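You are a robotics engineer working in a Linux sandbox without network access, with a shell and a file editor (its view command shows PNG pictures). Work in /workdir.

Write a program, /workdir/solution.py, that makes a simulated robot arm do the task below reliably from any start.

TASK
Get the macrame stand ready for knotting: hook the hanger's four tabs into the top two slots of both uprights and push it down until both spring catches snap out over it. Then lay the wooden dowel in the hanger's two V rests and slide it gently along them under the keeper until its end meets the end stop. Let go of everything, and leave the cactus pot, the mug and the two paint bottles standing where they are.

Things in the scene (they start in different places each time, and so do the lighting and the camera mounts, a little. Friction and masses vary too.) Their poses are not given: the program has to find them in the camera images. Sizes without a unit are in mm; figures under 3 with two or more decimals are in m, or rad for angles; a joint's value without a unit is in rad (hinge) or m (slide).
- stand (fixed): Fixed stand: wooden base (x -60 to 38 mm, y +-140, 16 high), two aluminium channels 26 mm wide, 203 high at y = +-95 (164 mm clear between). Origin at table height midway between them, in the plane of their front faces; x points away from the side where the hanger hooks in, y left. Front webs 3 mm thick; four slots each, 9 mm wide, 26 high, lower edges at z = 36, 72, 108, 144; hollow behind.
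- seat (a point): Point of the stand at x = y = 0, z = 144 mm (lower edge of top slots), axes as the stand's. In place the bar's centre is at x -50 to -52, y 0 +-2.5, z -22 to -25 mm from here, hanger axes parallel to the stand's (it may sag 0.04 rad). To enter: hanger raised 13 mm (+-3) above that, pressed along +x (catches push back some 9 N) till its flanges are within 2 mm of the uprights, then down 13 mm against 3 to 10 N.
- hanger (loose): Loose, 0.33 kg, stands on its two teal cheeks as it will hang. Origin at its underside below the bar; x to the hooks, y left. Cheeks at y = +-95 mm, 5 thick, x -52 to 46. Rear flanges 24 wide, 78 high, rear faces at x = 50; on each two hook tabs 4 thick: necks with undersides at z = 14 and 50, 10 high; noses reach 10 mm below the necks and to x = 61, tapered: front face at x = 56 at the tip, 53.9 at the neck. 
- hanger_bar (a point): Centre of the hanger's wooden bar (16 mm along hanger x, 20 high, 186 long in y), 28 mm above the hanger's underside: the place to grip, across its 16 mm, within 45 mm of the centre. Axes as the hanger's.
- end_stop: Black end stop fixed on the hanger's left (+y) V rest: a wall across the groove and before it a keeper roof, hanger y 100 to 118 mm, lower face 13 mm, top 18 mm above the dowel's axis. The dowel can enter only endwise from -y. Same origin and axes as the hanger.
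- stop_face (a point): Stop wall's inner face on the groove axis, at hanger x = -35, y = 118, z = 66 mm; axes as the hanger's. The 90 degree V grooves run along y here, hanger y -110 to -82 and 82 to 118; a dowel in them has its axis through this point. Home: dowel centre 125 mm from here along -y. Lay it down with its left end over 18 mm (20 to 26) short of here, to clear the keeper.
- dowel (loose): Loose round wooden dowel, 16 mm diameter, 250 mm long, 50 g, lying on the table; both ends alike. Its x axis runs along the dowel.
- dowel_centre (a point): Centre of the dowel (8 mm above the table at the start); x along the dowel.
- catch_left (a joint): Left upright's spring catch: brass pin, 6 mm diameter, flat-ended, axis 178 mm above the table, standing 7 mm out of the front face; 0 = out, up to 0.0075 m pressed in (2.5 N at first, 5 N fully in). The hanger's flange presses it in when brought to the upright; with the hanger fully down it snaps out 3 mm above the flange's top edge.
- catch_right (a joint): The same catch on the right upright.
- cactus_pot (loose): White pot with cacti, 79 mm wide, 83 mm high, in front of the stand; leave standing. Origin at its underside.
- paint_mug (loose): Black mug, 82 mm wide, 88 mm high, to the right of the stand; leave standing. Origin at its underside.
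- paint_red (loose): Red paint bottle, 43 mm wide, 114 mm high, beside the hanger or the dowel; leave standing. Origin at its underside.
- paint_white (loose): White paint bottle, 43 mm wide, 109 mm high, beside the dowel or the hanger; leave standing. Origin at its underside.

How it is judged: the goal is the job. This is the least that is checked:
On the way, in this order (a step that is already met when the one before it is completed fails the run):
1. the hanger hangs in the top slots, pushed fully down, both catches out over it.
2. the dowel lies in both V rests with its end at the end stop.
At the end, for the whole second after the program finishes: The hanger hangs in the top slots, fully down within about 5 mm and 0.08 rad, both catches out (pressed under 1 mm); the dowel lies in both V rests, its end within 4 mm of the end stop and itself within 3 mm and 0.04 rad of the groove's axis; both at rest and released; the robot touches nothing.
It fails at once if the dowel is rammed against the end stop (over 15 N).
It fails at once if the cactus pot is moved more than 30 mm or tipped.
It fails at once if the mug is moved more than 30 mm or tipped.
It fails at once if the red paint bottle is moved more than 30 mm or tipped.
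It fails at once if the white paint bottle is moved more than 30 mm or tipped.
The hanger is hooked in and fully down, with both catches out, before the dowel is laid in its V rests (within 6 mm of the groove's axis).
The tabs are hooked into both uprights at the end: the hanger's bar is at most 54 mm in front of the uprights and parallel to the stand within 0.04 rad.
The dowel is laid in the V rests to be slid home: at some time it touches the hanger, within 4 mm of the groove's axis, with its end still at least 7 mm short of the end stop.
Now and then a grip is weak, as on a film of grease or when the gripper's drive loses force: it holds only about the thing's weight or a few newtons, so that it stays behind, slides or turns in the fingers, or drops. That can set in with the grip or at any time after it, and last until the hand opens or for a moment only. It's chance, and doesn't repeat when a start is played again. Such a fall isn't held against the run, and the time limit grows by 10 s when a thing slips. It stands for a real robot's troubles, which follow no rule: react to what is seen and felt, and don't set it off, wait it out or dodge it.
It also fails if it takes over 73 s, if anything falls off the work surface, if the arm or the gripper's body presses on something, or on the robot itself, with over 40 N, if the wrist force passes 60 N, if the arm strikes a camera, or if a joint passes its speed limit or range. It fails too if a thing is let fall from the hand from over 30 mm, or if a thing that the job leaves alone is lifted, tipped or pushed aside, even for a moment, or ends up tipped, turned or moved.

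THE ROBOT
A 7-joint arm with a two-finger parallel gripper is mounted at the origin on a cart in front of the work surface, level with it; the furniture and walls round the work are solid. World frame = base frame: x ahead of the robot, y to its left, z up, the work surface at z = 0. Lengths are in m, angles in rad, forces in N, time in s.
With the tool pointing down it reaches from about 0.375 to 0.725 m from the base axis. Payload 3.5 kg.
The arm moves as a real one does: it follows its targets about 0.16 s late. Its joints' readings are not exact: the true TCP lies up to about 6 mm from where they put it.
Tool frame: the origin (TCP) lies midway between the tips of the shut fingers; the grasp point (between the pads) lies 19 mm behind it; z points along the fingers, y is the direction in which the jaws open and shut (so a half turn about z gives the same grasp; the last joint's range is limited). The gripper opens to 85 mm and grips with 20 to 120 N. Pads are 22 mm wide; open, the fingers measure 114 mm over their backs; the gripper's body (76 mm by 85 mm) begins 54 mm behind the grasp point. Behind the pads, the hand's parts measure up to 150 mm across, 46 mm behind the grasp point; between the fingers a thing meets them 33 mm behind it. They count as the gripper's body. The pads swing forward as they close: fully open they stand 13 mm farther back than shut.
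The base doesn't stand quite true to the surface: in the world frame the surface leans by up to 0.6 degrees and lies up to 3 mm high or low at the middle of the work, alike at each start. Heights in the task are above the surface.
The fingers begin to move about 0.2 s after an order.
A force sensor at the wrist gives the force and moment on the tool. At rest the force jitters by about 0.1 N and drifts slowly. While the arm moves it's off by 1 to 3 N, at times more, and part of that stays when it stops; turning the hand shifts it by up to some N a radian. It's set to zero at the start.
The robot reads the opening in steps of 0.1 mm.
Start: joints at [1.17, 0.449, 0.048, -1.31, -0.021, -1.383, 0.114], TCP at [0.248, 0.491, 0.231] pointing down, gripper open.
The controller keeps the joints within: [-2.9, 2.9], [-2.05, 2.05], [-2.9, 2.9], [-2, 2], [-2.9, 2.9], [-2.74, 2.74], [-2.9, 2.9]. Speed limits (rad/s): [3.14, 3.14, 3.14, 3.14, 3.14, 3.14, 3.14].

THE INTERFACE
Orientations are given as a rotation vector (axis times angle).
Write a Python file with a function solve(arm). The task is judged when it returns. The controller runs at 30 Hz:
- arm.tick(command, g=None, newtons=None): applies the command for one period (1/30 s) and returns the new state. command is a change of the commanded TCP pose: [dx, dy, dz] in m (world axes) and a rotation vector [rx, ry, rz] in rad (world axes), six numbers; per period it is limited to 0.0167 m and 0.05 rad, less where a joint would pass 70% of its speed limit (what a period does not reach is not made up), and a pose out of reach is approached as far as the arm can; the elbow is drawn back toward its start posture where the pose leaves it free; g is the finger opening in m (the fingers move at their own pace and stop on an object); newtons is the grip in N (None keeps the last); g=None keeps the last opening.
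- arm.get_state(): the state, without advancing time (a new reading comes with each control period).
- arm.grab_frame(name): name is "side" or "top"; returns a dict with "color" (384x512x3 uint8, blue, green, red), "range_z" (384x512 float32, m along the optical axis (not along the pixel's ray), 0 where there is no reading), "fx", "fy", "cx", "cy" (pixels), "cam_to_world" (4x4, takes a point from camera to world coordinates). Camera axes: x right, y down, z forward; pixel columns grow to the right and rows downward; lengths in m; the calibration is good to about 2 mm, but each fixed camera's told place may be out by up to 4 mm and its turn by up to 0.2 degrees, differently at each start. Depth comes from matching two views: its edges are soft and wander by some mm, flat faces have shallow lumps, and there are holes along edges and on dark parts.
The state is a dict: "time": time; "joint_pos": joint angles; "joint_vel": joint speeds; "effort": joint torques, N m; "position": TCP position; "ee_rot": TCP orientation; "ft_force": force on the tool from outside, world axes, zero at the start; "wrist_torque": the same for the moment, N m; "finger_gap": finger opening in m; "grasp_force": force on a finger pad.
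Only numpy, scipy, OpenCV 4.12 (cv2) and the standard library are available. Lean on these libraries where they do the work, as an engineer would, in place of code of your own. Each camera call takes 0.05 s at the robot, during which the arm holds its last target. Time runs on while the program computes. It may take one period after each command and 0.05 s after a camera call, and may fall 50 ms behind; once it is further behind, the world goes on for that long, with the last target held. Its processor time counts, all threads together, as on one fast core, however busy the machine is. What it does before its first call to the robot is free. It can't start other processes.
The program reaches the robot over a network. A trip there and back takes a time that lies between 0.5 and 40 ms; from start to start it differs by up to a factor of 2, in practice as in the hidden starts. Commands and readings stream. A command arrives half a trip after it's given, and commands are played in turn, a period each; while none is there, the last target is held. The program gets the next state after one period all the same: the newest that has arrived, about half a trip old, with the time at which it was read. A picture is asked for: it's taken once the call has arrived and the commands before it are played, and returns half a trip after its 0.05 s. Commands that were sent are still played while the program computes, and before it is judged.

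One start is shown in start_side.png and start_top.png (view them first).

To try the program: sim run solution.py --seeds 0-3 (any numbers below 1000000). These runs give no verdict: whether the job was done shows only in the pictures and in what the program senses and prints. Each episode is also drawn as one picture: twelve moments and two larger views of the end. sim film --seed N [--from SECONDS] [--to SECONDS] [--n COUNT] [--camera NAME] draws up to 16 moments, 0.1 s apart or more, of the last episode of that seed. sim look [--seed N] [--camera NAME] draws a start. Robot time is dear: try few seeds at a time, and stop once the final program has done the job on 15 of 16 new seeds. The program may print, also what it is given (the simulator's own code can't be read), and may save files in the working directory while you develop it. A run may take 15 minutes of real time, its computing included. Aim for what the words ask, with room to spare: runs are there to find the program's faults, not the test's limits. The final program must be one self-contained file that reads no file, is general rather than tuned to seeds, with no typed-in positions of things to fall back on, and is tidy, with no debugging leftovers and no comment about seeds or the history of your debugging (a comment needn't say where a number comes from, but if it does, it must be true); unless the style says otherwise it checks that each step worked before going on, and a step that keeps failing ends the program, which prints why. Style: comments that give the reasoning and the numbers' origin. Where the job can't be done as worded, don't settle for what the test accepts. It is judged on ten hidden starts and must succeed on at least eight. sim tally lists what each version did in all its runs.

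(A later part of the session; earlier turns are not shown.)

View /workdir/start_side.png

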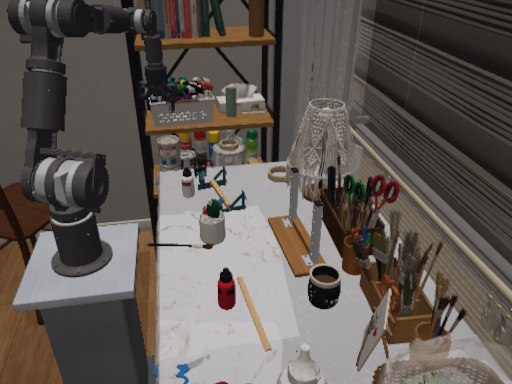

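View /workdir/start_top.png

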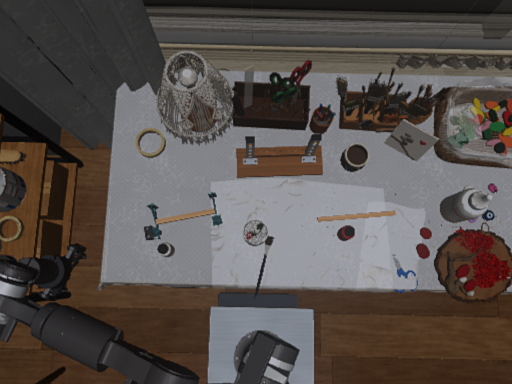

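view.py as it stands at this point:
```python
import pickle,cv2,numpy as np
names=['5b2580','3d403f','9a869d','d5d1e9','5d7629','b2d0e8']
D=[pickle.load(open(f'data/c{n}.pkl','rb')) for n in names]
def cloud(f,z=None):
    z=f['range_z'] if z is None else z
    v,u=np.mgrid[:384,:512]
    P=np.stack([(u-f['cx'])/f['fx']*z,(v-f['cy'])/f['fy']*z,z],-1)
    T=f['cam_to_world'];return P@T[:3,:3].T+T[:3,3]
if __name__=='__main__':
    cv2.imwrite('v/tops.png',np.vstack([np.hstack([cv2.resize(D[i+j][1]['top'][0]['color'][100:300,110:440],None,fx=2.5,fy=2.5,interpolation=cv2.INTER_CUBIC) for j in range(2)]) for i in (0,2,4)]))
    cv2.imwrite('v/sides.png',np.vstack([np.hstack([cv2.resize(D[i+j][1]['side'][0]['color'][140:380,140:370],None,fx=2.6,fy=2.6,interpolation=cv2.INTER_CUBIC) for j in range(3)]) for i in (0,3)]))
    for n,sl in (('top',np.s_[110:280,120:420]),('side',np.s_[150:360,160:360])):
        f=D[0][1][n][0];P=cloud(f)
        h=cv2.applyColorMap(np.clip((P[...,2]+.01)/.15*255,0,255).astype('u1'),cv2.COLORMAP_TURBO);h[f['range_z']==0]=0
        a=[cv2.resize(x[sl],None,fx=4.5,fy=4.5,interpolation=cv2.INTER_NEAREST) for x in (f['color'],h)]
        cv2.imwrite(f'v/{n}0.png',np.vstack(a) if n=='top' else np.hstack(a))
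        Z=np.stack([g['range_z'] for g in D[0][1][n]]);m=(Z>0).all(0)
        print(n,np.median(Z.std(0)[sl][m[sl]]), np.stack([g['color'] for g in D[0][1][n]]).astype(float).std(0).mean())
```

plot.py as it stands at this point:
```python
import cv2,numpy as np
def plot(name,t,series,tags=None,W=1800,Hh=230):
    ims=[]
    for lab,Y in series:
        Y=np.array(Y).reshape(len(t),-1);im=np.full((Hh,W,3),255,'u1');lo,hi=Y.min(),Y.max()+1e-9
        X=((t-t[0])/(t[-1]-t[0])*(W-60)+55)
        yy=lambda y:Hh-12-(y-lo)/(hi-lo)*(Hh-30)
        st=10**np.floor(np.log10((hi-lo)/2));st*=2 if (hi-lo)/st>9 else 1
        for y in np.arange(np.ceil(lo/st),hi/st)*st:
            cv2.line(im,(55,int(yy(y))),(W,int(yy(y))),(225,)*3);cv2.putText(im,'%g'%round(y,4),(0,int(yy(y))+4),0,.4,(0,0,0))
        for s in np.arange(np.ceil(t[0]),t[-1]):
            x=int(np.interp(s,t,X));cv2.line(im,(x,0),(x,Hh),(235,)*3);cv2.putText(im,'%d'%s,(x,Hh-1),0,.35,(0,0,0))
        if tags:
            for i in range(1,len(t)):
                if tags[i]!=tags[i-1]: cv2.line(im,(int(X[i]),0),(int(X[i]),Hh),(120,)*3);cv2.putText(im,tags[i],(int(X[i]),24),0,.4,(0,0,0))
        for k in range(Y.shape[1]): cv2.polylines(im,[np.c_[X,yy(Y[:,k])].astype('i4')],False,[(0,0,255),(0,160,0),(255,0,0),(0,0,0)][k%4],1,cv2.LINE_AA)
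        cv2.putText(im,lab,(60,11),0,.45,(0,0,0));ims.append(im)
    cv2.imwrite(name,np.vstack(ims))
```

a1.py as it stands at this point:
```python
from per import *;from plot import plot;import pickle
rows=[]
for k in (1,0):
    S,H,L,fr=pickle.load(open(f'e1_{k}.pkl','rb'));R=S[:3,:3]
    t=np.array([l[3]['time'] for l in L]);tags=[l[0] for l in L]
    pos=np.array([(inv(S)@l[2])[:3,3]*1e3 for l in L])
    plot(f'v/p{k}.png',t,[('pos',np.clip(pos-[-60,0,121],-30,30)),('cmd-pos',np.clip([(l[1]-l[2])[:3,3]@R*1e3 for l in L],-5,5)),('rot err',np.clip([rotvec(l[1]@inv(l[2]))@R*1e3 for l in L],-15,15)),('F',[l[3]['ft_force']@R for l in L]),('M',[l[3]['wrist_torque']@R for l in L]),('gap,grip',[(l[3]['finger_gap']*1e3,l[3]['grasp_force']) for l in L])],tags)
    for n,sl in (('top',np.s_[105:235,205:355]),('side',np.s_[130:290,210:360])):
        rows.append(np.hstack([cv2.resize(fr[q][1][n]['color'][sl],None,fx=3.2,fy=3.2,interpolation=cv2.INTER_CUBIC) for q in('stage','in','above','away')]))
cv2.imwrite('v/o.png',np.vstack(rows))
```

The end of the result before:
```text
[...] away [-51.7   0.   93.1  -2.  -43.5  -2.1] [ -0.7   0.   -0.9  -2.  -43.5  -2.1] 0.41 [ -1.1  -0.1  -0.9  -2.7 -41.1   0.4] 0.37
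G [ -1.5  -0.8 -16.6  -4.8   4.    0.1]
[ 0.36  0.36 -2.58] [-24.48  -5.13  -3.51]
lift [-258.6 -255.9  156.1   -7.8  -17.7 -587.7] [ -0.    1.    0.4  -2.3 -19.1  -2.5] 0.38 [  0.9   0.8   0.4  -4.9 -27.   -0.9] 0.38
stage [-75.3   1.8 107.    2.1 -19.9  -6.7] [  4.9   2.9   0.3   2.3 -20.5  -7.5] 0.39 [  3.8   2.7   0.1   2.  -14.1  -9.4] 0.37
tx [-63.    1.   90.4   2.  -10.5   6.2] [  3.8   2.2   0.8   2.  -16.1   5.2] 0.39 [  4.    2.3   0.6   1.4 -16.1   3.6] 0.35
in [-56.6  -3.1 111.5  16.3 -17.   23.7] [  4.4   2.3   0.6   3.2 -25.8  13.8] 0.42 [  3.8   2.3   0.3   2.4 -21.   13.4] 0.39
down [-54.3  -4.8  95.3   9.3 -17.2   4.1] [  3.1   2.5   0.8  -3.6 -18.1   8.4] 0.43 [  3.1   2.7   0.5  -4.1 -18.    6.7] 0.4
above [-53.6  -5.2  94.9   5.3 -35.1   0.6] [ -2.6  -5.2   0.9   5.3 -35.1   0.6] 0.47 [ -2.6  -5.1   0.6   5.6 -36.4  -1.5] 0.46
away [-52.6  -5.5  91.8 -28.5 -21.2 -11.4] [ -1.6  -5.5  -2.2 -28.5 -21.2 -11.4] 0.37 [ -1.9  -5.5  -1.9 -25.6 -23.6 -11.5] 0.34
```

```bash
cd /workdir; cat > solution.py <<'E'
"""Hook the hanger into the macrame stand, then slide the dowel home in its V rests.

Poses come from fitting the parts' outlines to colour edges, as depth is too lumpy
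for that. Cameras and arm can disagree by a centimetre, so each held part is looked
at again beside its goal, and the last millimetres are found by touch.

Poses are 4x4 matrices in m. The hand frame sits at the TCP with x across the jaws,
y along the gripped bar and z up the fingers, like the frames of hanger and dowel.
"""
import itertools

import cv2
import numpy as np
from scipy.optimize import least_squares
from scipy.spatial.transform import Rotation

cv2.setNumThreads(1)
MM = 1e-3
DT = 1 / 30
EX, EY, EZ = np.eye(3)
ATTEMPTS = 4


class Trouble(Exception):
    """A step did not work: the part is to be put down, found again and retried."""


class GiveUp(Exception):
    """The job cannot go on."""


# ------------------------------------------------------------------ geometry

def pose(xyz=(0, 0, 0), rotvec=(0, 0, 0)):
    T = np.eye(4)
    T[:3, :3] = Rotation.from_rotvec(rotvec).as_matrix()
    T[:3, 3] = xyz
    return T


def mm(x=0.0, y=0.0, z=0.0):
    """A pure shift, given in mm."""
    return pose(np.array([x, y, z]) * MM)


def apply(T, points):
    return np.asarray(points) @ T[:3, :3].T + T[:3, 3]


inv = np.linalg.inv


def seen_from(frame, T):
    """Position of T in `frame`, in mm."""
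    return apply(inv(frame), T[:3, 3]) / MM


def rotvec(T):
    return Rotation.from_matrix(T[:3, :3]).as_rotvec()


def yaw(T):
    return np.arctan2(T[1, 0], T[0, 0])


def tilt(T):
    return np.arccos(np.clip(T[2, 2], -1, 1))


def level(T, z):
    """T stood upright at height z."""
    return pose((T[0, 3], T[1, 3], z), yaw(T) * EZ)


def unspun(T):
    """A dowel's pose without its meaningless spin about its own axis (y)."""
    x = np.cross(T[:3, 1], EZ)
    x /= np.linalg.norm(x)
    T = T.copy()
    T[:3, 0], T[:3, 2] = x, np.cross(x, T[:3, 1])
    return T


HALF_TURN = pose(rotvec=np.pi * EZ)


def box(x, y, z):
    return np.array(list(itertools.product(x, y, z))) * MM


def prism(outline_xz, y):
    return np.array([(x, v, z) for x, z in outline_xz for v in y]) * MM


def hanger_shape():
    """Sizes are the task's; those of beam, post, brace and V are read off pictures."""
    parts = [("pale", box((-8, 8), (-93, 93), (18, 38)))]
    for y, groove in ((95, (82, 118)), (-95, (-110, -82))):
        cheek = (y - 2.5, y + 2.5)
        parts += [("teal", corners) for corners in (
            box((47, 50), (y - 12, y + 12), (0, 78)),
            box((-52, 46), cheek, (0, 20)),
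            box((-43, -27), cheek, (20, 50)),
            prism([(0, 20), (10, 16), (47, 56), (42, 64)], cheek),
            prism([(-35, 50), (-35, 55), (-48, 68), (-51, 65)], groove),
            prism([(-35, 50), (-35, 55), (-22, 68), (-19, 65)], groove))]
    return parts


# A shape is a list of (colour, corners of a convex part).
HANGER = hanger_shape()
# In the pictures the base's wood ends at about x = 32, short of the stated 38.
BASE = [("wood", box((-60, 32), (-140, 140), (0, 16)))]
DOWEL = [("pale", prism([(8 * np.cos(a), 8 * np.sin(a)) for a in np.arange(8) * np.pi / 4],
                        (-125, 125)))]

SEATED = mm(-51, 0, 94)        # hanger in the stand: neck underside (50) on the slot's edge (144)
ENTRY_Z = 107                  # the hanger goes in 13 mm above that
NOSE_X = 61                    # the tabs' tips, in the hanger
HOME = mm(-35, 118 - 125, 66)  # the dowel's centre in the hanger, its end at the stop


# ---------------------------------------------------------------- perception

class View:
    """One picture, turned into maps that are about 1 on wood, pale wood or teal."""

    def __init__(self, frame, shift=(0, 0, 0), first=None):
        self.K = np.array([[frame["fx"], 0, frame["cx"]], [0, frame["fy"], frame["cy"]], [0, 0, 1]])
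        self.to_world = pose(shift) @ frame["cam_to_world"]
        self.to_cam = inv(self.to_world)
        self.depth = frame["range_z"]
        table = np.mgrid[0.35:0.7:0.01, -0.4:0.4:0.01, 0:1].reshape(3, -1).T
        u, v = np.clip(self.project(table), 0, (511, 383)).astype(int).T
        colour = frame["color"].astype(np.float32)
        # The table is grey: dividing by its colour takes the lighting out. The first
        # picture sets this, since in later ones the arm covers much of the table.
        self.white = first.white if first else np.median(colour[v, u], axis=0)
        b, g, r = cv2.split(colour / self.white)
        wood = np.minimum(g - b, 2 * (r - g)) / (g + b + 0.1) / 0.17
        # Most wood on the table is the stand's base; bar and dowel are lighter than it.
        self.base_tone = first.base_tone if first else np.median(g[v, u][wood[v, u] > 0.7])
        self.maps = {"wood": wood,
                     "pale": np.minimum(wood, (g - self.base_tone) / 0.2),
                     "teal": (np.minimum(b, g) - r) / (g + r + 0.3) / 0.17}

    def project(self, points):
        p = apply(self.to_cam, points) @ self.K.T
        return p[..., :2] / p[..., 2:]

    def sample(self, colour, uv):
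        uv = uv.astype(np.float32)
        return cv2.remap(self.maps[colour], uv[..., 0], uv[..., 1], cv2.INTER_LINEAR)

    def cloud(self):
        v, u = np.nonzero(self.depth)
        rays = np.c_[u, v, np.ones_like(u)] @ inv(self.K).T
        return apply(self.to_world, rays * self.depth[v, u, None])

    def edges(self, shape, T, reach):
        """Match the outline of `shape` at T to colour edges within `reach` pixels.

        Returns model points, image normals, the edges' places along those normals,
        and how many points were tried. Hidden stretches find no edge and drop out.
        """
        steps = np.arange(-reach - 1.5, reach + 1.51, 0.25)
        between = (steps[1:] + steps[:-1]) / 2
        found, tried = [], 0
        for colour, corners in shape:
            uv = self.project(apply(T, corners))
            a = cv2.convexHull(uv.astype(np.float32), returnPoints=False).ravel()
            b = np.roll(a, -1)
            along = uv[b] - uv[a]
            length = np.linalg.norm(along, axis=1)
            ends = np.cumsum(length)
            s = np.arange(0.5, ends[-1], 1.2)
            k = np.searchsorted(ends, s)
            back = ((ends[k] - s) / length[k])[:, None]
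            points = corners[b[k]] + back * (corners[a[k]] - corners[b[k]])
            normals = along[k, ::-1] * (1, -1) / length[k, None]
            at = self.project(apply(T, points))
            profile = self.sample(colour, at[:, None] + steps[:, None] * normals[:, None]).clip(0)
            # An edge is a fall of the colour over 3 pixels (12 steps), going outward.
            fall = profile[:, :-12].clip(0, 1) - profile[:, 12:].clip(0, 1)
            best = steps[6:-6][np.argmax(fall - 0.05 * abs(steps[6:-6]), axis=1)]
            weight = np.diff(profile).clip(None, 0) ** 2 * (abs(between - best[:, None]) < 1.6)
            offset = weight @ between / (weight.sum(1) + 1e-9)
            found.append(np.c_[points, normals, (at * normals).sum(1) + offset][fall.max(1) > 0.3])
            tried += len(s)
        found = np.vstack(found)
        return found[:, :3], found[:, 3:5], found[:, 5], tried


# How far a fit may be expected to shift and turn a pose.
FLAT = np.array([20 * MM, 20 * MM, 1e-6, 1e-6, 1e-6, 0.1])
FREE = np.array([20 * MM, 20 * MM, 20 * MM, 0.1, 0.1, 0.1])


def fit(views, shape, T, spread):
    """Refine T until the outline meets the edges; also gives the share of it that does."""
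    def moved(x):
        return T @ pose(x[:3] * spread[:3], x[3:6] * spread[3:])

    def misses(x):
        # x[6] is how far the colour bleeds past the true outline, in half pixels.
        P = moved(x)
        return np.concatenate([(view.project(apply(P, p)) * n).sum(1) - d + x[6] / 2
                               for view, (p, n, d, _) in zip(views, matches)] + [x])

    x = np.zeros(7)
    for reach in (5, 4, 3, 2, 1.5):
        matches = [view.edges(shape, moved(x), reach) for view in views]
        result = least_squares(misses, x, loss="cauchy", f_scale=reach / 3, max_nfev=5)
        x = result.x
    return moved(x), np.sum(abs(result.fun[:-7]) < 1) / sum(m[3] for m in matches)


def search(view, shape, height, yaws, ignore=None):
    """Coarse place and yaw of a shape, by template matching in a plan view at `height`."""
    cell, half = 4 * MM, 42
    grid = np.mgrid[0.25:0.8:cell, -0.55:0.55:cell, height:height + 0.5].squeeze().transpose(1, 2, 0)
    uv = view.project(grid)
    plans = {colour: view.sample(colour, uv).clip(0, 1) for colour, _ in shape}
    allowed = True if ignore is None else np.linalg.norm(grid[..., :2] - ignore[:2, 3], axis=-1) > 0.06
    best = (-np.inf,)
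    for angle in yaws:
        score = 0
        for colour, plan in plans.items():
            inside = np.zeros((2 * half + 1,) * 2, np.uint8)
            for corners in (p for c, p in shape if c == colour):
                xy = apply(pose(rotvec=angle * EZ), corners)[:, 1::-1] / cell + half
                cv2.fillConvexPoly(inside, cv2.convexHull(np.round(xy).astype(np.int32)), 1)
            rim = cv2.dilate(inside, np.ones((7, 7))) - cv2.dilate(inside, np.ones((3, 3)))
            kernel = inside / inside.sum() - rim / rim.sum()
            score = score + cv2.filter2D(plan, -1, kernel, borderType=cv2.BORDER_CONSTANT)
        score = score * allowed / len(plans)
        i = np.unravel_index(np.argmax(score), score.shape)
        best = max(best, (score[i], angle, i))
    return pose(grid[best[2]], best[1] * EZ), best[0]


class Eyes:
    """Both cameras, brought to agree on where the stand is."""

    def __init__(self, arm):
        self.arm = arm
        self.top = View(arm.grab_frame("top"))
        side = arm.grab_frame("side")
        # The stand faces the robot, or the hanger could not be hooked in from here.
        rough, score = search(self.top, BASE, 0.012, np.arange(-0.8, 0.81, 0.1))
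        if score < 0.4:
            raise GiveUp("the stand is not to be seen")
        self.stand, _ = fit([self.top], BASE, level(rough, 0), FLAT)
        from_side, _ = fit([View(side)], BASE, self.stand, FLAT)
        self.side_shift = self.stand[:3, 3] - from_side[:3, 3]
        self.side = View(side, self.side_shift)

    def look(self):
        top, side = self.arm.grab_frame("top"), self.arm.grab_frame("side")
        self.top = View(top, first=self.top)
        self.side = View(side, self.side_shift, self.side)

    def track(self, shape, expected):
        return fit([self.top, self.side], shape, expected, FREE)

    def locate(self, shape, height, yaws, ignore=None):
        """Find a loose part whose outline lies about `height` above its origin.

        The top view gives the line of sight to it. After a fall it need not be on
        the table, so several heights along that line are tried in both views.
        """
        rest = -min(corners[:, 2].min() for _, corners in shape)
        rough, score = search(self.top, shape, rest + height, yaws, ignore)
        if score < 0.2:
            return rough, 0.0
        flat, share = fit([self.top], shape, level(rough, rest), FLAT)
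        if share > 0.45 and fit([self.side], shape, flat, FLAT)[1] > 0.3 and self.clear_of_stand(flat):
            return flat, share
        sight = self.top.to_world[:3, 3] - rough[:3, 3]
        starts = [pose(sight * up / sight[2]) @ level(rough, rest) for up in np.arange(0, 0.17, 0.018)]
        T, share = max((self.track(shape, T) for T in starts), key=lambda found: found[1])
        return self.track(shape, T)

    def clear_of_stand(self, T):
        x, y, _ = seen_from(self.stand, T)
        return x < -130 or abs(y) > 250

    def find_hanger(self):
        T, share = self.locate(HANGER, 0.04, np.arange(0, 2 * np.pi, 0.12))
        if share < 0.25 or tilt(T) > 0.6:
            raise GiveUp("the hanger is not to be seen standing where it can be gripped")
        return T

    def find_dowel(self, hanger):
        # The hanger's bar looks much like the dowel, so its place is left out.
        T, share = self.locate(DOWEL, 0, np.arange(0, np.pi, 0.06), ignore=hanger)
        if share < 0.3 or abs(T[2, 1]) > 0.5:
            raise GiveUp("the dowel is not to be seen lying where it can be gripped")
        return unspun(T)

    def track_dowel(self, expected):
        """The dowel at the stand. The arm hides its left end, so the right one places it."""
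        T, share = self.track(DOWEL, expected)
        T = unspun(T)
        y = np.arange(-200, -20, 0.5)
        ridge = apply(T, np.c_[0 * y, y, 0 * y + 6] * MM)
        pale = self.top.sample("pale", self.top.project(ridge)[None])[0] > 0.5
        # The end is where the first unbroken 15 mm of pale wood begins.
        runs = np.flatnonzero(np.convolve(pale, np.ones(30), "valid") == 30)
        if not len(runs):
            return T, 0.0
        return T @ mm(y=y[runs[0]] + 125), share

    def catch_shows(self, side):
        """How much brass is seen where a catch stands out; a flange over it hides it."""
        spots = np.mgrid[-7:0:1.0, side * 95 - 5:side * 95 + 5.1:1.0, 180:181].reshape(3, -1).T
        return self.top.sample("pale", self.top.project(apply(self.stand, spots * MM))[None]).max()

    def obstacles(self):
        """Points on whatever stands high enough to meet the hand's knuckles or body."""
        points = np.vstack([self.top.cloud(), self.side.cloud()])
        return points[(points[:, 2] > 0.05) & (points[:, 2] < 0.22)]


# -------------------------------------------------------------------- motion

TOOL_TO_HAND = pose(rotvec=np.pi * (EX + EY) / np.sqrt(2))
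SENSOR_HEIGHT = 0.19  # wrist sensor above the gripped part: moment over force in touches


def twist(T):
    """Roughly the last joint's angle (sign apart) with the hand pointing down at T."""
    return (yaw(T) - np.arctan2(T[1, 3], T[0, 3]) + 1.5 * np.pi) % (2 * np.pi) - np.pi


class Hand:
    def __init__(self, arm):
        self.arm = arm
        self.state = arm.get_state()
        self.target = self.pose
        self.holding = False
        self.zero = np.zeros(6)

    @property
    def pose(self):
        return pose(self.state["position"], self.state["ee_rot"]) @ TOOL_TO_HAND

    @property
    def wrench(self):
        return np.r_[self.state["ft_force"], self.state["wrist_torque"]] - self.zero

    def step(self, T=None, gap=None, newtons=None):
        T = self.target if T is None else T
        change = np.r_[T[:3, 3] - self.target[:3, 3], rotvec(T @ inv(self.target))]
        self.state = self.arm.tick(change, gap, newtons)
        self.target = T
        # Bar and dowel are both 16 mm across.
        if self.holding and self.state["finger_gap"] < 9 * MM:
            self.holding = False
            raise Trouble("it has slipped out of the fingers")

    def wait(self, seconds):
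        for _ in range(round(seconds / DT)):
            self.step()

    def settle(self):
        """Come to rest in free air, zero the force, and take up any drift of the target."""
        self.wait(0.3)
        readings = []
        for _ in range(4):
            self.step()
            readings.append(self.wrench)
        self.zero += np.mean(readings, axis=0)
        self.target = self.pose

    def move(self, goal, speed=0.4, limit=15.0):
        """Go straight to `goal`, turning the way the last joint allows; stop on a bump."""
        start = self.target
        a, b = (Rotation.from_matrix(T[:3, :3]).as_euler("ZYX") for T in (start, goal))
        swing = np.arctan2(goal[1, 3], goal[0, 3]) - np.arctan2(start[1, 3], start[0, 3])
        turn = np.r_[twist(goal) - twist(start) + swing, (b - a)[1:]]
        shift = goal[:3, 3] - start[:3, 3]
        distance, angle = np.linalg.norm(shift), np.linalg.norm(turn)
        # A smoothstep peaks at 1.5 times its mean speed and at 6 d / t^2 acceleration.
        seconds = max(1.5 * distance / speed, np.sqrt(6 * distance / 1.2),
                      1.5 * angle / 1.3, np.sqrt(6 * angle / 6.0))
        for u in np.linspace(0, 1, int(seconds / DT) + 3)[1:]:
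            u = u * u * (3 - 2 * u)
            self.step(pose(start[:3, 3] + u * shift, Rotation.from_euler("ZYX", a + u * turn).as_rotvec()))
            if np.linalg.norm(self.wrench[:3]) > limit:
                self.yield_to(self.pose)
                raise Trouble("bumped into something")

    def yield_to(self, T):
        """Draw the target, which runs ahead of the arm, back to T's position at once."""
        while (distance := np.linalg.norm(shift := T[:3, 3] - self.target[:3, 3])) > 1e-6:
            self.step(pose(shift * min(1, 0.012 / distance)) @ self.target)

    def touch(self, direction, reach, speed=0.01):
        """Creep along `direction`; the pose at which contact began, or None.

        2 N marks the onset and 4 N confirms it, which is above the sensor's error at this pace.
        """
        onset = self.pose
        for _ in range(int(reach / speed / DT)):
            self.step(pose(direction * speed * DT) @ self.target)
            push = -self.wrench[:3] @ direction
            if push < 2:
                onset = self.pose
            elif push > 4:
                self.yield_to(onset)
                return onset
        return None

    def load(self, frame):
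        """Force, and moment about the gripped part, in the axes of `frame`."""
        force, moment = self.wrench.reshape(2, 3) @ frame[:3, :3]
        return force, moment + np.cross(SENSOR_HEIGHT * EZ, force)

    def comply(self, frame, press=(0, 0, 0), feed=(None, None, None), turn=(0, 0, 0)):
        """One period of force control along the axes of `frame`.

        An axis moves at its `feed` (mm/s) or, if that is None, seeks its `press` (N).
        Axes marked in `turn` give way to moments. With contacts of some 5 N/mm and
        150 Nm/rad, the gains make time constants of twice the arm's lag or more.
        """
        force, moment = self.load(frame)
        velocity = [0.6 * (p + f) if v is None else v for p, f, v in zip(press, force, feed)]
        spin = 0.015 * moment * turn
        T = pose(rotvec=frame[:3, :3] @ spin * DT) @ self.target
        T[:3, 3] = self.target[:3, 3] + frame[:3, :3] @ velocity * MM * DT
        self.step(T)

    def grip(self, newtons):
        """Close lightly, letting the hand centre itself on the part, then tighten."""
        self.step(gap=0.0, newtons=20)
        for _ in range(21):
            self.comply(self.target, feed=(None, 0, 0))
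        self.step(newtons=newtons)
        self.wait(0.3)
        if not 11 * MM < self.state["finger_gap"] < 21 * MM:
            raise Trouble("the fingers did not close on 16 mm")
        self.holding = True

    def release(self, gap):
        self.holding = False
        self.step(gap=gap)
        self.wait(0.55)

    def rise(self, z):
        self.move(pose(EZ * max(0, z - self.target[2, 3])) @ self.target, limit=25)

    def handiest(self, T):
        """T or the same grasp half a turn round: the lesser turn within the joint's range."""
        return min((T, T @ HALF_TURN),
                   key=lambda G: abs(twist(G) - twist(self.target)) + 10 * (abs(twist(G)) > 2.65))


# ------------------------------------------------------------------- the job

TRAVEL_Z = 0.21     # fingertips and a held dowel pass over the uprights (203 mm)
CARRY_Z = 0.16      # the hanger's underside passes over the cacti (seen up to 140 mm)
OPENING = 46 * MM   # 15 mm to spare on each side of a 16 mm part
# The TCP in the hanger: the pads cover the bar (z 18 to 38), and the wrist's moment
# shows the centre of mass 9 mm toward the end stop.
BAR_GRIP = mm(0, 9, 14)
DOWEL_GRIP = mm(z=-6)  # the fingertips 2 mm above what the dowel lies on


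class Job:
    def __init__(self, arm):
        self.eyes = Eyes(arm)
        self.stand = self.eyes.stand
        self.hanger = self.eyes.find_hanger()
        self.dowel = self.eyes.find_dowel(self.hanger)
        self.obstacles = self.eyes.obstacles()
        self.hand = Hand(arm)
        self.hand.step(gap=OPENING)
        self.lookout = self.hand.pose  # at the start the arm hides nothing from either camera
        self.arm_error = np.eye(4)     # takes a pose as seen to the arm's readings, at the stand
        self.picked_at = None

    def run(self):
        self.repeat("hooking in the hanger", self.hang_hanger, self.review_hanger)
        self.repeat("laying in the dowel", self.lay_dowel, self.review_dowel)

    def repeat(self, name, attempt, review):
        """Try a step; after trouble, free the hand and see from afar how things stand."""
        for _ in range(ATTEMPTS):
            try:
                return attempt()
            except Trouble as trouble:
                print(f"{name}: {trouble}")
            self.free_hand()
            self.hand.move(self.lookout)
            self.hand.settle()
            self.eyes.look()
            if review():
                return
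        raise GiveUp(f"{name} failed {ATTEMPTS} times")

    def free_hand(self):
        """Open the hand over the spot a part came from, and lift it clear."""
        hand = self.hand
        if hand.holding and self.picked_at is not None:
            try:
                self.put_back()
            except Trouble as trouble:
                print(f"putting it back: {trouble}")
        hand.release(OPENING)
        hand.rise(TRAVEL_Z)

    def put_back(self):
        hand, spot = self.hand, self.picked_at
        if np.linalg.norm((hand.target - spot)[:2, 3]) > 0.03:
            if not self.eyes.clear_of_stand(hand.target):
                hand.move(pose(-0.025 * self.stand[:3, 0]) @ hand.target, limit=30)
            hand.rise(TRAVEL_Z)
            hand.move(level(spot, TRAVEL_Z))
        # A light grip lets a part that hangs askew turn flat as it meets the table.
        hand.step(newtons=20)
        while hand.pose[2, 3] > spot[2, 3] + 2 * MM and hand.wrench[2] < 12:
            hand.step(pose(-EZ * 0.06 * DT) @ hand.target)
        hand.yield_to(hand.pose)

    def reach_for(self, grasp, short=0.0):
        """Bring the open fingers straight down to `short` m above a grasp."""
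        hand = self.hand
        hand.rise(TRAVEL_Z)
        hand.move(level(grasp, hand.target[2, 3]))
        hand.move(grasp @ pose(EZ * (short + 0.025)), speed=0.3)
        hand.settle()
        hand.move(grasp @ pose(EZ * short), speed=0.08)

    def best_grasp(self, part, grip, leeway):
        """The grasp nearest `grip`, up to `leeway` mm along the part, that leaves the hand room."""
        def room(offset):
            p = abs(apply(inv(part @ grip @ mm(y=offset)), near)[:, :2])
            # Knuckles 150 mm across the jaws, body 85 mm; a few stray points don't count.
            gaps = np.minimum(*(np.linalg.norm((p - np.array(half) * MM).clip(0), axis=1)
                                for half in ((75, 22), (43, 43))))
            return np.sort(np.r_[gaps, np.ones(5)])[4] / MM

        near = self.obstacles[np.linalg.norm(self.obstacles[:, :2] - part[:2, 3], axis=1) < 0.2]
        near = near[near[:, 2] > part[2, 3] + 0.045]
        offset = max(np.arange(-leeway, leeway + 1, 5), key=lambda s: min(room(s), 18) - 0.1 * abs(s))
        return part @ grip @ mm(y=offset)

    # ---- hanger

    def hang_hanger(self):
        hand = self.hand
        x, _, z = seen_from(self.stand, self.hanger)
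        hooked = x > -60 and z > 20
        grasp = hand.handiest((self.arm_error if hooked else np.eye(4)) @ self.hanger @ BAR_GRIP)
        grip = inv(self.hanger) @ grasp
        self.picked_at = None if hooked else grasp
        self.reach_for(grasp)
        hand.grip(100)
        if not (hooked and z > 85):
            if hooked:
                self.unhook()
            hand.rise(CARRY_Z + grip[2, 3])
            self.enter_slots(self.feel_for_slots(self.bring_to_stand(grip)))
        self.push_down()
        hand.release(OPENING)
        hand.rise(TRAVEL_Z)
        # Over the dowel, where it is needed next, the arm is out of the top camera's way.
        hand.move(level(hand.handiest(self.dowel), TRAVEL_Z))
        hand.wait(0.15)
        self.eyes.look()
        if not self.hanger_seated():
            raise Trouble("it is not seen fully down with both catches out")

    def unhook(self):
        """Out of lower slots that it has dropped into: up 13 mm, then back."""
        for feed, seconds in (((None, None, 10), 1.3), ((-15, None, None), 1.3)):
            for _ in range(round(seconds / DT)):
                self.hand.comply(self.stand, feed=feed)

    def bring_to_stand(self, grip):
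        """Hold the hanger before the uprights; returns the hand's pose in it, as seen."""
        hand = self.hand
        staging = self.stand @ mm(-NOSE_X - 22, 0, 90)
        hand.move(level(staging, CARRY_Z) @ grip)
        hand.move(staging @ grip)
        hand.settle()
        self.eyes.look()
        expected = hand.pose @ inv(grip)
        seen, share = self.eyes.track(HANGER, expected)
        roll, _, _ = rotvec(inv(expected) @ seen)
        slide = seen_from(expected, seen)
        # Slots leave the tabs 6 mm of height: over 190 mm that is 0.03 rad of roll.
        if share < 0.2 or abs(roll) > 0.04 or abs(slide[2]) > 12:
            raise Trouble("it has turned or slid in the fingers")
        self.arm_error = pose(-slide[0] * MM * self.stand[:3, 0])
        return mm(*-slide) @ grip

    def feel_for_slots(self, grip):
        """Touch the uprights' front and side; returns the hand's pose with the noses at the slots.

        At z = 90 the tabs face solid web and the flanges are below the catches.
        """
        hand, stand = self.hand, self.stand

        def held_at(x, y, z=90):
            return stand @ mm(x - NOSE_X, y, z) @ grip

        def feel(direction, axis, expected):
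            hand.settle()
            contact = hand.touch(direction, 14 * MM)
            if contact is None:
                raise Trouble("the tabs did not meet the uprights")
            return seen_from(stand, contact @ inv(grip))[axis] - expected

        hand.move(held_at(-5, 0))
        grip = mm(x=feel(stand[:3, 0], 0, -NOSE_X)) @ grip
        # Half an upright and half a tab are 15 mm: from beyond that, with the noses
        # 6 mm past the front faces, the tabs' sides find the uprights' sides.
        hand.move(held_at(-5, 0))
        hand.move(held_at(-5, 22))
        hand.move(held_at(6, 22), speed=0.04)
        grip = mm(y=feel(-stand[:3, 1], 1, 15)) @ grip
        hand.move(held_at(6, 18))
        hand.move(held_at(-7, 18))
        hand.wait(0.1)
        # A little high, because the search for the slots runs downward.
        hand.move(held_at(-4, 0, ENTRY_Z + 2))
        hand.settle()
        hand.move(held_at(-1, 0, ENTRY_Z + 2))
        return held_at(0, 0, ENTRY_Z)

    def enter_slots(self, entry):
        """Press the noses on, slide them down until they go in, then press the catches in."""
        hand, stand = self.hand, self.stand

        def progress():
            return seen_from(stand, hand.pose) - seen_from(stand, entry)

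        def search_down():
            for _ in range(round(6 / DT)):
                depth, _, height = progress()
                # On the web, 9 N only bends the grip some 2 mm; in the slots it gains 8.
                if depth > 5.5:
                    return True
                if height < -7:
                    break
                blocked = hand.load(stand)[0][0] < -7
                hand.comply(stand, press=(10, 0, 0), feed=(None, 0, -4 if blocked else 0))
            return False

        if not search_down():
            hand.move(pose(-4 * MM * stand[:3, 0]) @ hand.pose, limit=30)
            hand.move(pose(-2 * MM * stand[:3, 0] + 9 * MM * EZ) @ entry)
            if not search_down():
                raise Trouble("the tabs did not find the slots")
        # The catches take 10 N when fully in; the tabs stand out 11 mm.
        for _ in range(round(3 / DT)):
            hand.comply(stand, press=(16, 0, 0), turn=(0, 0, 1))
            if progress()[0] > 9 and hand.load(stand)[0][0] < -13:
                self.picked_at = None  # on its tabs now, it is better let go than pulled out
                return
        raise Trouble("the flanges did not reach the uprights")

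    def push_down(self):
        """Down to a hard stop, still pressing in, and letting both sides come level."""
        hand, stand = self.hand, self.stand
        top = hand.pose[2, 3]
        firm = 0
        for _ in range(round(5 / DT)):
            hand.comply(stand, press=(12, 0, -22), turn=(1, 0, 1))
            # Sliding takes up to 10 N and the hanger's weight 3: 18 N is the slot's edge.
            firm = firm + 1 if hand.load(stand)[0][2] > 18 else 0
            if firm > 6 or top - hand.pose[2, 3] > 22 * MM:
                break
        for _ in range(15):
            hand.comply(stand, press=(3, 0, -5))

    def hanger_seated(self):
        seated = self.stand @ SEATED
        seen, share = self.eyes.track(HANGER, seated)
        brass = min(self.eyes.catch_shows(side) for side in (1, -1))
        if share < 0.25 or abs(seen_from(seated, seen)).max() > 7 or brass < 0.3:
            return False
        self.hanger = seen
        return True

    def review_hanger(self):
        seated = self.hanger_seated()
        if not seated:
            self.hanger = self.eyes.find_hanger()
        self.dowel = self.eyes.find_dowel(self.hanger)
        return seated

    # ---- dowel

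    def lay_dowel(self):
        hand = self.hand
        home = level(self.stand, 0) @ pose(seen_from(self.stand, self.hanger @ HOME) * MM)
        x, short, z = seen_from(home, self.dowel)
        if np.hypot(x, z) < 7:
            self.picked_at = None
            self.reach_for(hand.handiest(self.arm_error @ home @ mm(y=short) @ DOWEL_GRIP))
            hand.grip(40)
            short = -short
        else:
            short = self.lower_into_rests(home, self.pick_dowel())
        self.slide_home(short)
        hand.release(36 * MM)
        hand.rise(home[2, 3] + 0.08)
        hand.wait(0.2)
        self.eyes.look()
        if not self.dowel_home():
            raise Trouble("it is not seen in the rests at the end stop")

    def pick_dowel(self):
        """Pick the dowel up; returns the hand's pose in it."""
        hand = self.hand
        # Up to 30 mm off centre the fingers still fit between the V rests.
        grasp = hand.handiest(self.best_grasp(self.dowel, DOWEL_GRIP, 30))
        grip = inv(self.dowel) @ grasp
        self.reach_for(grasp, short=12 * MM)
        if self.dowel[2, 3] < 0.03:
            table = hand.touch(-EZ, 26 * MM, speed=0.015)
            if table is None:
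                raise Trouble("the fingers did not find the table")
            # The tips swing some 3 mm forward as they close, and should stay 2 mm clear.
            grasp = pose(4.5 * MM * EZ) @ table
        hand.move(grasp, limit=25)
        self.picked_at = grasp
        hand.grip(60)
        hand.rise(TRAVEL_Z)
        return grip

    def lower_into_rests(self, home, grip):
        """Lay the dowel in the Vs, clear of the keeper; returns how far it is from home, in mm."""
        hand, stand = self.hand, self.stand
        # Both ends are alike, so either may go left.
        hover = self.arm_error @ home @ mm(0, -26, 36)
        grip = min((grip, HALF_TURN @ grip), key=lambda g: abs(twist(hover @ g) - twist(hand.target)))
        hand.move(level(hover @ grip, TRAVEL_Z))
        hand.move(hover @ grip)
        hand.settle()
        self.eyes.look()
        expected = inv(self.arm_error) @ hand.pose @ inv(grip)
        seen, share = self.eyes.track_dowel(expected)
        slide = seen_from(expected, seen)
        if share < 0.2 or abs(seen[2, 1]) > 0.05 or abs(slide[1]) > 30:
            raise Trouble("it has turned or slid in the fingers")
        # 24 mm short leaves 6 mm to the keeper and 12 mm of the left V under the end.
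        laid = self.arm_error @ home @ mm(y=-24) @ mm(*-slide) @ grip
        hand.move(pose(30 * MM * EZ) @ laid)
        hand.move(pose(7 * MM * EZ) @ laid, speed=0.05, limit=8)
        for _ in range(round(3 / DT)):
            hand.comply(stand, feed=(None, 0, -8))
            if hand.load(stand)[0][2] > 2.5:
                break
        if abs(hand.pose[2, 3] - laid[2, 3]) > 7 * MM:
            raise Trouble("it did not come to rest in the grooves")
        self.picked_at = None
        return 24

    def slide_home(self, short):
        """Slide `short` mm along the grooves, resting lightly, until the stop pushes back.

        The last 7 mm go at 5 mm/s, so that the arm's lag adds only some 4 N.
        """
        hand, stand = self.hand, self.stand
        start = seen_from(stand, hand.pose)[1]
        for _ in range(10):
            hand.comply(stand, press=(0, 0, -1), feed=(None, 0, None))
        for _ in range(round((short / 10 + 5) / DT)):
            left = short - (seen_from(stand, hand.pose)[1] - start)
            if left < -8 or hand.load(stand)[0][1] < -3.5:
                break
            hand.comply(stand, press=(0, 0, -1), feed=(None, 12 if left > 9 else 5, None))
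        hand.step(pose(-1 * MM * stand[:3, 1]) @ hand.target)

    def dowel_home(self):
        home = self.hanger @ HOME
        seen, share = self.eyes.track_dowel(home)
        x, y, z = seen_from(home, seen)
        return share > 0.2 and np.hypot(x, z) < 6 and abs(y) < 3.5

    def review_dowel(self):
        if not self.hanger_seated():
            raise GiveUp("the hanger has come out of its seat")
        if self.dowel_home():
            return True
        home = self.hanger @ HOME
        self.dowel, share = self.eyes.track_dowel(home @ mm(y=-15))
        if share < 0.35:
            self.dowel = self.eyes.find_dowel(self.hanger)
        return False


def solve(arm):
    try:
        Job(arm).run()
        print("done: the hanger is hooked in and the dowel is at its stop")
    except (GiveUp, Trouble) as reason:
        print(f"stopped: {reason}")
E
cat > devtail.py <<'E'

# ---------------- dev wrapper
import pickle as _pk, hashlib as _h, traceback as _tb
_solve=solve
_L=[];_FR=[];_TAG=[''];_JOB=[];_EV=[]
def _f(T): return np.r_[T[:3,3]*1e3,rotvec(T)*1e3].round(1)
np.set_printoptions(suppress=True,linewidth=200,precision=2)
class _Arm:
    def __init__(s,a): s.a=a;s.t=0
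    def get_state(s): return s.a.get_state()
    def tick(s,c,g=None,n=None):
        st=s.a.tick(c,g,n);s.t=st['time'];_L.append((_TAG[-1],np.array(c),st));return st
    def grab_frame(s,n):
        f=s.a.grab_frame(n);_FR.append((s.t,n,f));return f
def _wrap(cls,name,show=None):
    o=getattr(cls,name)
    def w(self,*a,**k):
        if cls is Job and not _JOB: _JOB.append(self)
        if not show: _TAG.append(name)
        try: r=o(self,*a,**k)
        finally:
            if not show: _TAG.pop()
        if show: _EV.append('%5.1f %s %s'%(_A.t,name,show(self,a,r)))
        return r
    setattr(cls,name,w)
for _n in 'hang_hanger free_hand reach_for bring_to_stand feel_for_slots enter_slots push_down lay_dowel pick_dowel lower_into_rests slide_home'.split(): _wrap(Job,_n)
_wrap(Eyes,'track',lambda s,a,r:('H' if a[0] is HANGER else 'D',_f(inv(s.stand)@r[0]),_f(inv(a[1])@r[0]),round(float(r[1]),2)))
_wrap(Eyes,'track_dowel',lambda s,a,r:(seen_from(a[0],r[0]),round(float(r[1]),2)))
_wrap(Eyes,'catch_shows',lambda s,a,r:r)
_wrap(Eyes,'locate',lambda s,a,r:(_f(r[0]),round(float(r[1]),2)))
_wrap(Job,'best_grasp',lambda s,a,r:seen_from(a[0],r))
_wrap(Hand,'touch',lambda s,a,r:None if r is None else seen_from(_JOB[0].stand,r))
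def solve(arm):
    global _A
    _A=_Arm(arm)
    try: _solve(_A)
    except Exception: print(_tb.format_exc())
    finally:
        name=_h.md5(_FR[0][2]['cam_to_world'].tobytes()).hexdigest()[:6]
        _pk.dump((_JOB[0].stand if _JOB else None,_L,_FR,_EV),open('/workdir/logs/%s.pkl'%name,'wb'))
        print('LOG',name);print('\n'.join(_EV).replace('array',''))
E
mkdir -p logs; cat > off.py <<'E'
from solution import *
from view import D
import time,pickle
np.set_printoptions(suppress=True,linewidth=160,precision=2)
def f(T): return np.r_[T[:3,3]*1e3,rotvec(T)*1e3].round(1)
class A:
    def __init__(s,fr): s.fr=fr
    def grab_frame(s,n): return s.fr[n]
if __name__=='__main__':
  for i in range(6):
    t=time.process_time();e=Eyes(A({n:D[i][1][n][0] for n in('top','side')}));H=e.find_hanger();W=e.find_dowel(H)
    j=Job.__new__(Job);j.obstacles=e.obstacles()
    print(f(e.stand),e.side_shift*1e3,f(H),f(W),seen_from(W,j.best_grasp(W,DOWEL_GRIP,30))[1],e.catch_shows(1),e.catch_shows(-1),round(time.process_time()-t,2))
    print('   ',fit([e.top],HANGER,H,FLAT)[1],fit([e.side],HANGER,H,FLAT)[1],fit([e.top],DOWEL,W,FLAT)[1],fit([e.side],DOWEL,W,FLAT)[1])
  for k in (1,0):
    S,H,L,fr=pickle.load(open(f'e1_{k}.pkl','rb'));a=A(fr['start'][1]);e=Eyes(a);G=inv(fr['grip'][0])@H
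    print(twist(L[-1][2]),L[-1][3]['joint_pos'][6])
    for q in('stage','tx','in','down','above','away'):
        a.fr=fr[q][1];e.look();E=fr[q][0]@G if q not in('above','away') else e.stand@SEATED
        T,s=e.track(HANGER,E);print(q,f(inv(e.stand)@T),f(inv(E)@T),round(s,2),e.catch_shows(1),e.catch_shows(-1))
E
python3 off.py
```

```text
[ 638.5  -31.3   -0.     0.    -0.  -194.3] [ 7.99 -1.79  0.  ] [443.8 292.7   0.    0.   -0.  228.6] [ 450.8 -255.4    8.    -0.    -0.  2839.4] 10.000000000000009 1.7156456 1.7042412 1.27
    0.6192468619246861 0.5620767494356659 0.9930555555555556 0.924812030075188
[632.   20.5  -0.    0.   -0.  164.3] [-4.95  5.97  0.  ] [ 419.  -274.4   -0.    -0.    -0.  -441.3] [440.8 292.3   8.   -0.   -0.  241.5] 2.7755575615628914e-14 1.292729 1.1625026 0.94
    0.6303901437371663 0.578538102643857 1.0 0.95
[618.2  21.3  -0.    0.   -0.  -19.7] [ 1.98 -8.54  0.  ] [451.5 274.2   0.    0.   -0.  437.3] [ 441.  -271.9    8.     0.     0.   762.3] -10.000000000000009 1.322754 1.4503809 0.9
    0.5842217484008528 0.4835164835164835 1.0 0.8502994011976048
[ 633.   -40.9   -0.     0.    -0.  -147.5] [3.08 0.74 0.  ] [ 421.3  266.7    0.     0.    -0.  -100.8] [ 437.6 -282.1    8.    -0.    -0.  1256. ] -20.000000000000018 1.2117133 1.2442762 0.85
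    0.632258064516129 0.5079726651480638 0.9928057553956835 0.8066298342541437
[641.9   0.8  -0.    0.   -0.  167.4] [-3.3   5.78  0.  ] [ 433.3 -266.9   -0.    -0.    -0.  -289.3] [442.3 285.7   8.   -0.   -0.  659. ] -15.000000000000027 1.2642319 1.5568794 0.71
    0.6053169734151329 0.40092879256965946 1.0 0.8461538461538461
[630.1 -18.2  -0.    0.   -0.  -55.8] [ 1.39 -3.6   0.  ] [ 423.7  256.5    0.     0.    -0.  -137.9] [ 449.7 -284.3    8.    -0.    -0.  2968.2] 30.000000000000025 1.565889 1.9595207 0.89
    0.6185344827586207 0.5260770975056689 1.0 0.9496402877697842
1.9430290135347699 -1.8610196091879045
stage [-68.    0.6 110.2  -3.3 -37.7  -2.3] [ 11.6  -0.3   4.1  -2.8 -39.1  -2.3] 0.41 -0.19969507 1.9720922
tx [-58.4   0.7  93.5  -7.1 -41.   -7. ] [ 11.7  -0.6   4.7  -6.9 -48.3  -5.7] 0.43 -0.1659944 1.9427899
in [-55.    0.7 115.4  25.8 -46.7  -2.2] [ 11.8   1.7   4.2  13.1 -53.1  -1.8] 0.41 -0.20267642 1.7311671
down [-49.2   0.7  98.   26.8 -56.4   0.5] [ 12.    1.7   4.2  13.3 -50.4   0.8] 0.39 -0.1796985 2.0703113
above [-48.7   0.5  95.7   7.5 -60.1  -3.8] [  2.3   0.5   1.7   7.5 -60.1  -3.8] 0.53 -0.5220242 2.0674658
away [-49.2  -0.   93.8  -6.3 -63.3   0.9] [  1.8  -0.   -0.2  -6.3 -63.3   0.9] 0.46 2.0737257 2.0448585
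2.258148799026273 -2.1780689662937194
stage [-74.4   3.  106.7   0.  -31.6  -9.2] [  5.7   2.5  -0.    0.2 -32.2 -10.6] 0.39 -0.050525486 1.5177271
tx [-61.9   2.6  89.9   1.8 -18.9   5.3] [  4.8   2.3   0.2   1.8 -24.5   3.7] 0.4 -0.2213357 1.5466915
in [-55.4  -1.5 110.8  19.3 -30.2  27. ] [  5.3   2.5  -0.1   6.  -39.1  16.5] 0.41 -0.25623852 -0.7854445
down [-52.8  -3.   94.7  10.6 -32.3   3.5] [  4.4   2.8   0.3  -2.2 -33.2   7.2] 0.42 -0.21963535 1.6842425
above [-51.8  -3.3  94.4   5.8 -50.1   0.8] [ -0.8  -3.3   0.4   5.8 -50.1   0.8] 0.48 1.6742203 1.6472838
away [-50.7  -3.9  92.5 -19.6 -48.8  -7.1] [  0.3  -3.9  -1.5 -19.6 -48.8  -7.1] 0.43 1.8572837 1.7169254
```

```bash
cd /workdir; cat > go.sh <<'E'
#!/bin/bash
cd /workdir; cat solution.py devtail.py > dev.py; sim run dev.py --seeds $1
E
chmod +x go.sh; cat > pl.py <<'E'
import sys,pickle
from solution import *;from plot import plot
S,L,FR,EV=pickle.load(open(f'logs/{sys.argv[1]}.pkl','rb'));R=S[:3,:3]
if len(sys.argv)>2: L=[l for l in L if float(sys.argv[2])<l[2]['time']<float(sys.argv[3])]
t=np.array([l[2]['time'] for l in L]);tags=[l[0] for l in L]
pos=np.array([apply(inv(S),l[2]['position'])*1e3 for l in L])
F=np.array([l[2]['ft_force']@R for l in L]);M=np.array([l[2]['wrist_torque']@R for l in L])+np.cross(.19*EZ,F)
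rot=[rotvec(inv(S)@pose(rotvec=l[2]['ee_rot'])@TOOL_TO_HAND)*1e3 for l in L]
plot('v/p.png',t,[('pos',np.clip(pos-[-65,0,130],-45,45)),('rot',np.clip(rot,-40,40)),('F',F),('M',M),('gap,grip',[(l[2]['finger_gap']*1e3,l[2]['grasp_force']) for l in L])],tags,Hh=260)
E
./go.sh 0-1
```

```text
seed 0: stopped at 73.00 s: out of time (73.0 s, 0.9 s of it while the program computed)
  peaks (forces smoothed over 0.04 s; joint_speed as a share of its limit): {'wrist_N': 48.49, 'joint_speed': 0.47}
  printed:
    laying in the dowel: it did not come to rest in the grooves
    laying in the dowel: it did not come to rest in the grooves
    LOG 5b2580
      0.0 locate (([443.8, 292.7,   0. ,   0. ,  -0. , 228.6]), 0.62)
      0.0 locate (([ 450.8, -255.4,    8. ,   -0. ,   -0. , 2839.4]), 0.99)
      8.6 track ('H', ([-72.7,  -0.2,  93.2,  -3.6, -26.6,  -6.9]), ([ 10.2,  -0. ,   3.9,  -3.2, -27.4,  -6.5]), 0.41)
     10.5 touch [-68.72   8.63 100.41]
     13.1 touch [-63.47  23.04 100.05]
     23.4 track ('H', ([-49.1,  -1.2,  95.1,  -0.7, -60.2,  -0.2]), ([  1.9,  -1.2,   1.1,  -0.7, -60.2,  -0.2]), 0.49)
     23.4 catch_shows 2.0352247
     23.4 catch_shows 2.0647125
     23.4 best_grasp [ 0.  5. -6.]
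     27.1 touch [-141.76 -261.26   -4.98]
     31.4 track ('D', ([-86.3, -36.4, 175.2,  13.6, -12.7,  -0. ]), ([  2. ,  -1.9, -19.5,  14.3, -13.4,   0.1]), 0.62)
     31.4 track_dowel (([  1.98,  -1.45, -19.44]), 0.62)
     46.4 track ('H', ([-48.6,  -1. ,  95.5,   5.1, -65.5,  -2. ]), ([  2.4,  -1. ,   1.5,   5.1, -65.5,  -2. ]), 0.59)
     46.4 catch_shows 1.8129137
     46.4 catch_shows 1.8247266
     46.4 track ('D', ([-78.8,   1.5, 161.8,  -1.7, -65.9,  37.2]), ([ 9.2,  9.9,  2.1, -5.5, -0.4, 39.4]), 0.02)
     46.4 track_dowel (([9.25, 9.86, 2.14]), 0.0)
     46.4 track ('D', ([-83.5, -23.3, 159.9,   3.1, -65.6,   7.5]), ([ 4.4,  0. ,  0.7, -1.7, -0.1,  9.6]), 0.0)
     46.4 track_dowel (([4.44, 0.04, 0.67]), 0.0)
     46.4 locate (([ 457.4, -257.3,    8. ,   -0. ,   -0. , 2838.8]), 0.99)
     46.4 best_grasp [ 0.  5. -6.]
     53.7 touch [-134.07 -262.07   -4.8 ]
     58.0 track ('D', ([-85. , -36.6, 173.2,  -0.5,  -9.5,  -4.1]), ([  2.2,  -1.8, -23.4,  -0.1,  -6.2,  -3.6]), 0.63)
     58.0 track_dowel (([  2.22,  -0.82, -23.36]), 0.63)
seed 1: ran (54.86 s, 0.42 s of it while the program computed)
  peaks (forces smoothed over 0.04 s; joint_speed as a share of its limit): {'wrist_N': 27.47, 'joint_speed': 0.26}
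  printed:
    laying in the dowel: it is not seen in the rests at the end stop
    done: the hanger is hooked in and the dowel is at its stop
    LOG 3d403f
      0.0 locate (([ 419. , -274.4,   -0. ,   -0. ,   -0. , -441.3]), 0.63)
      0.0 locate (([440.8, 292.3,   8. ,  -0. ,  -0. , 241.5]), 1.0)
     10.6 track ('H', ([-78.3,   2.4,  91.3,   2.2, -34.7,   0.5]), ([  4.2,   2.9,  -0. ,   2.1, -31.5,   0.7]), 0.38)
     12.4 touch [-64.94   6.16 103.76]
     15.0 touch [-59.42  19.83 104.11]
     25.6 track ('H', ([-50.7,  -1.5,  94.5,   6.2, -65.1,  -0.7]), ([  0.3,  -1.5,   0.5,   6.2, -65.1,  -0.7]), 0.57)
     25.6 catch_shows 1.6071551
     25.6 catch_shows 1.6003827
     25.6 best_grasp [-0.  0. -6.]
     29.1 touch [-144.19  299.58   -1.43]
     33.6 track ('D', ([ -88.8,  -43. ,  190.4,   11. , -227.7,   -3.3]), ([   1. ,   -8.8,   -2.9,   10.4, -228.7,   -4.5]), 0.41)
     33.6 track_dowel (([ 1.03, -3.33, -2.83]), 0.41)
     38.8 track ('D', ([ -88.8,  -28.2,  159.3,  -10.9, -220.3,  -10.4]), ([   1.2,  -19.2,    1.3,  -17.3, -155.2,   -8.7]), 0.67)
     38.8 track_dowel (([  1.24, -18.24,   1.23]), 0.67)
     42.9 track ('H', ([-51.2,  -1.9,  94. ,  -0.2, -61.8,  -1.4]), ([ -0.2,  -1.9,  -0. ,  -0.2, -61.8,  -1.4]), 0.54)
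     42.9 catch_shows 1.2871611
     42.9 catch_shows 1.1739396
     42.9 track ('D', ([ -89. ,  -28.1,  159.8,  -11.2, -212.3,   -9. ]), ([   1.4,  -19.2,    2. ,  -11.1, -150.6,   -7.3]), 0.89)
     42.9 track_dowel (([  1.43, -18.24,   2.  ]), 0.89)
     42.9 track ('D', ([ -89. ,  -28.1,  159.8,  -11.2, -212. ,   -9. ]), ([   1.4,   -4.3,    2. ,  -11.1, -150.2,   -7.2]), 0.89)
     42.9 track_dowel (([ 1.43, -3.26,  2.  ]), 0.89)
     53.4 track ('D', ([-87.9,  -9.1, 157.6, -28.1, -64.3, -20. ]), ([  2.4,  -0.3,  -0.3, -28.4,  -2.5, -17.7]), 0.64)
     53.4 track_dowel (([ 2.38,  0.73, -0.32]), 0.64)
seed 0 drawn, picture: /workdir/pics/film_10_0.png
seed 1 drawn, picture: /workdir/pics/film_10_1.png
2 run
```

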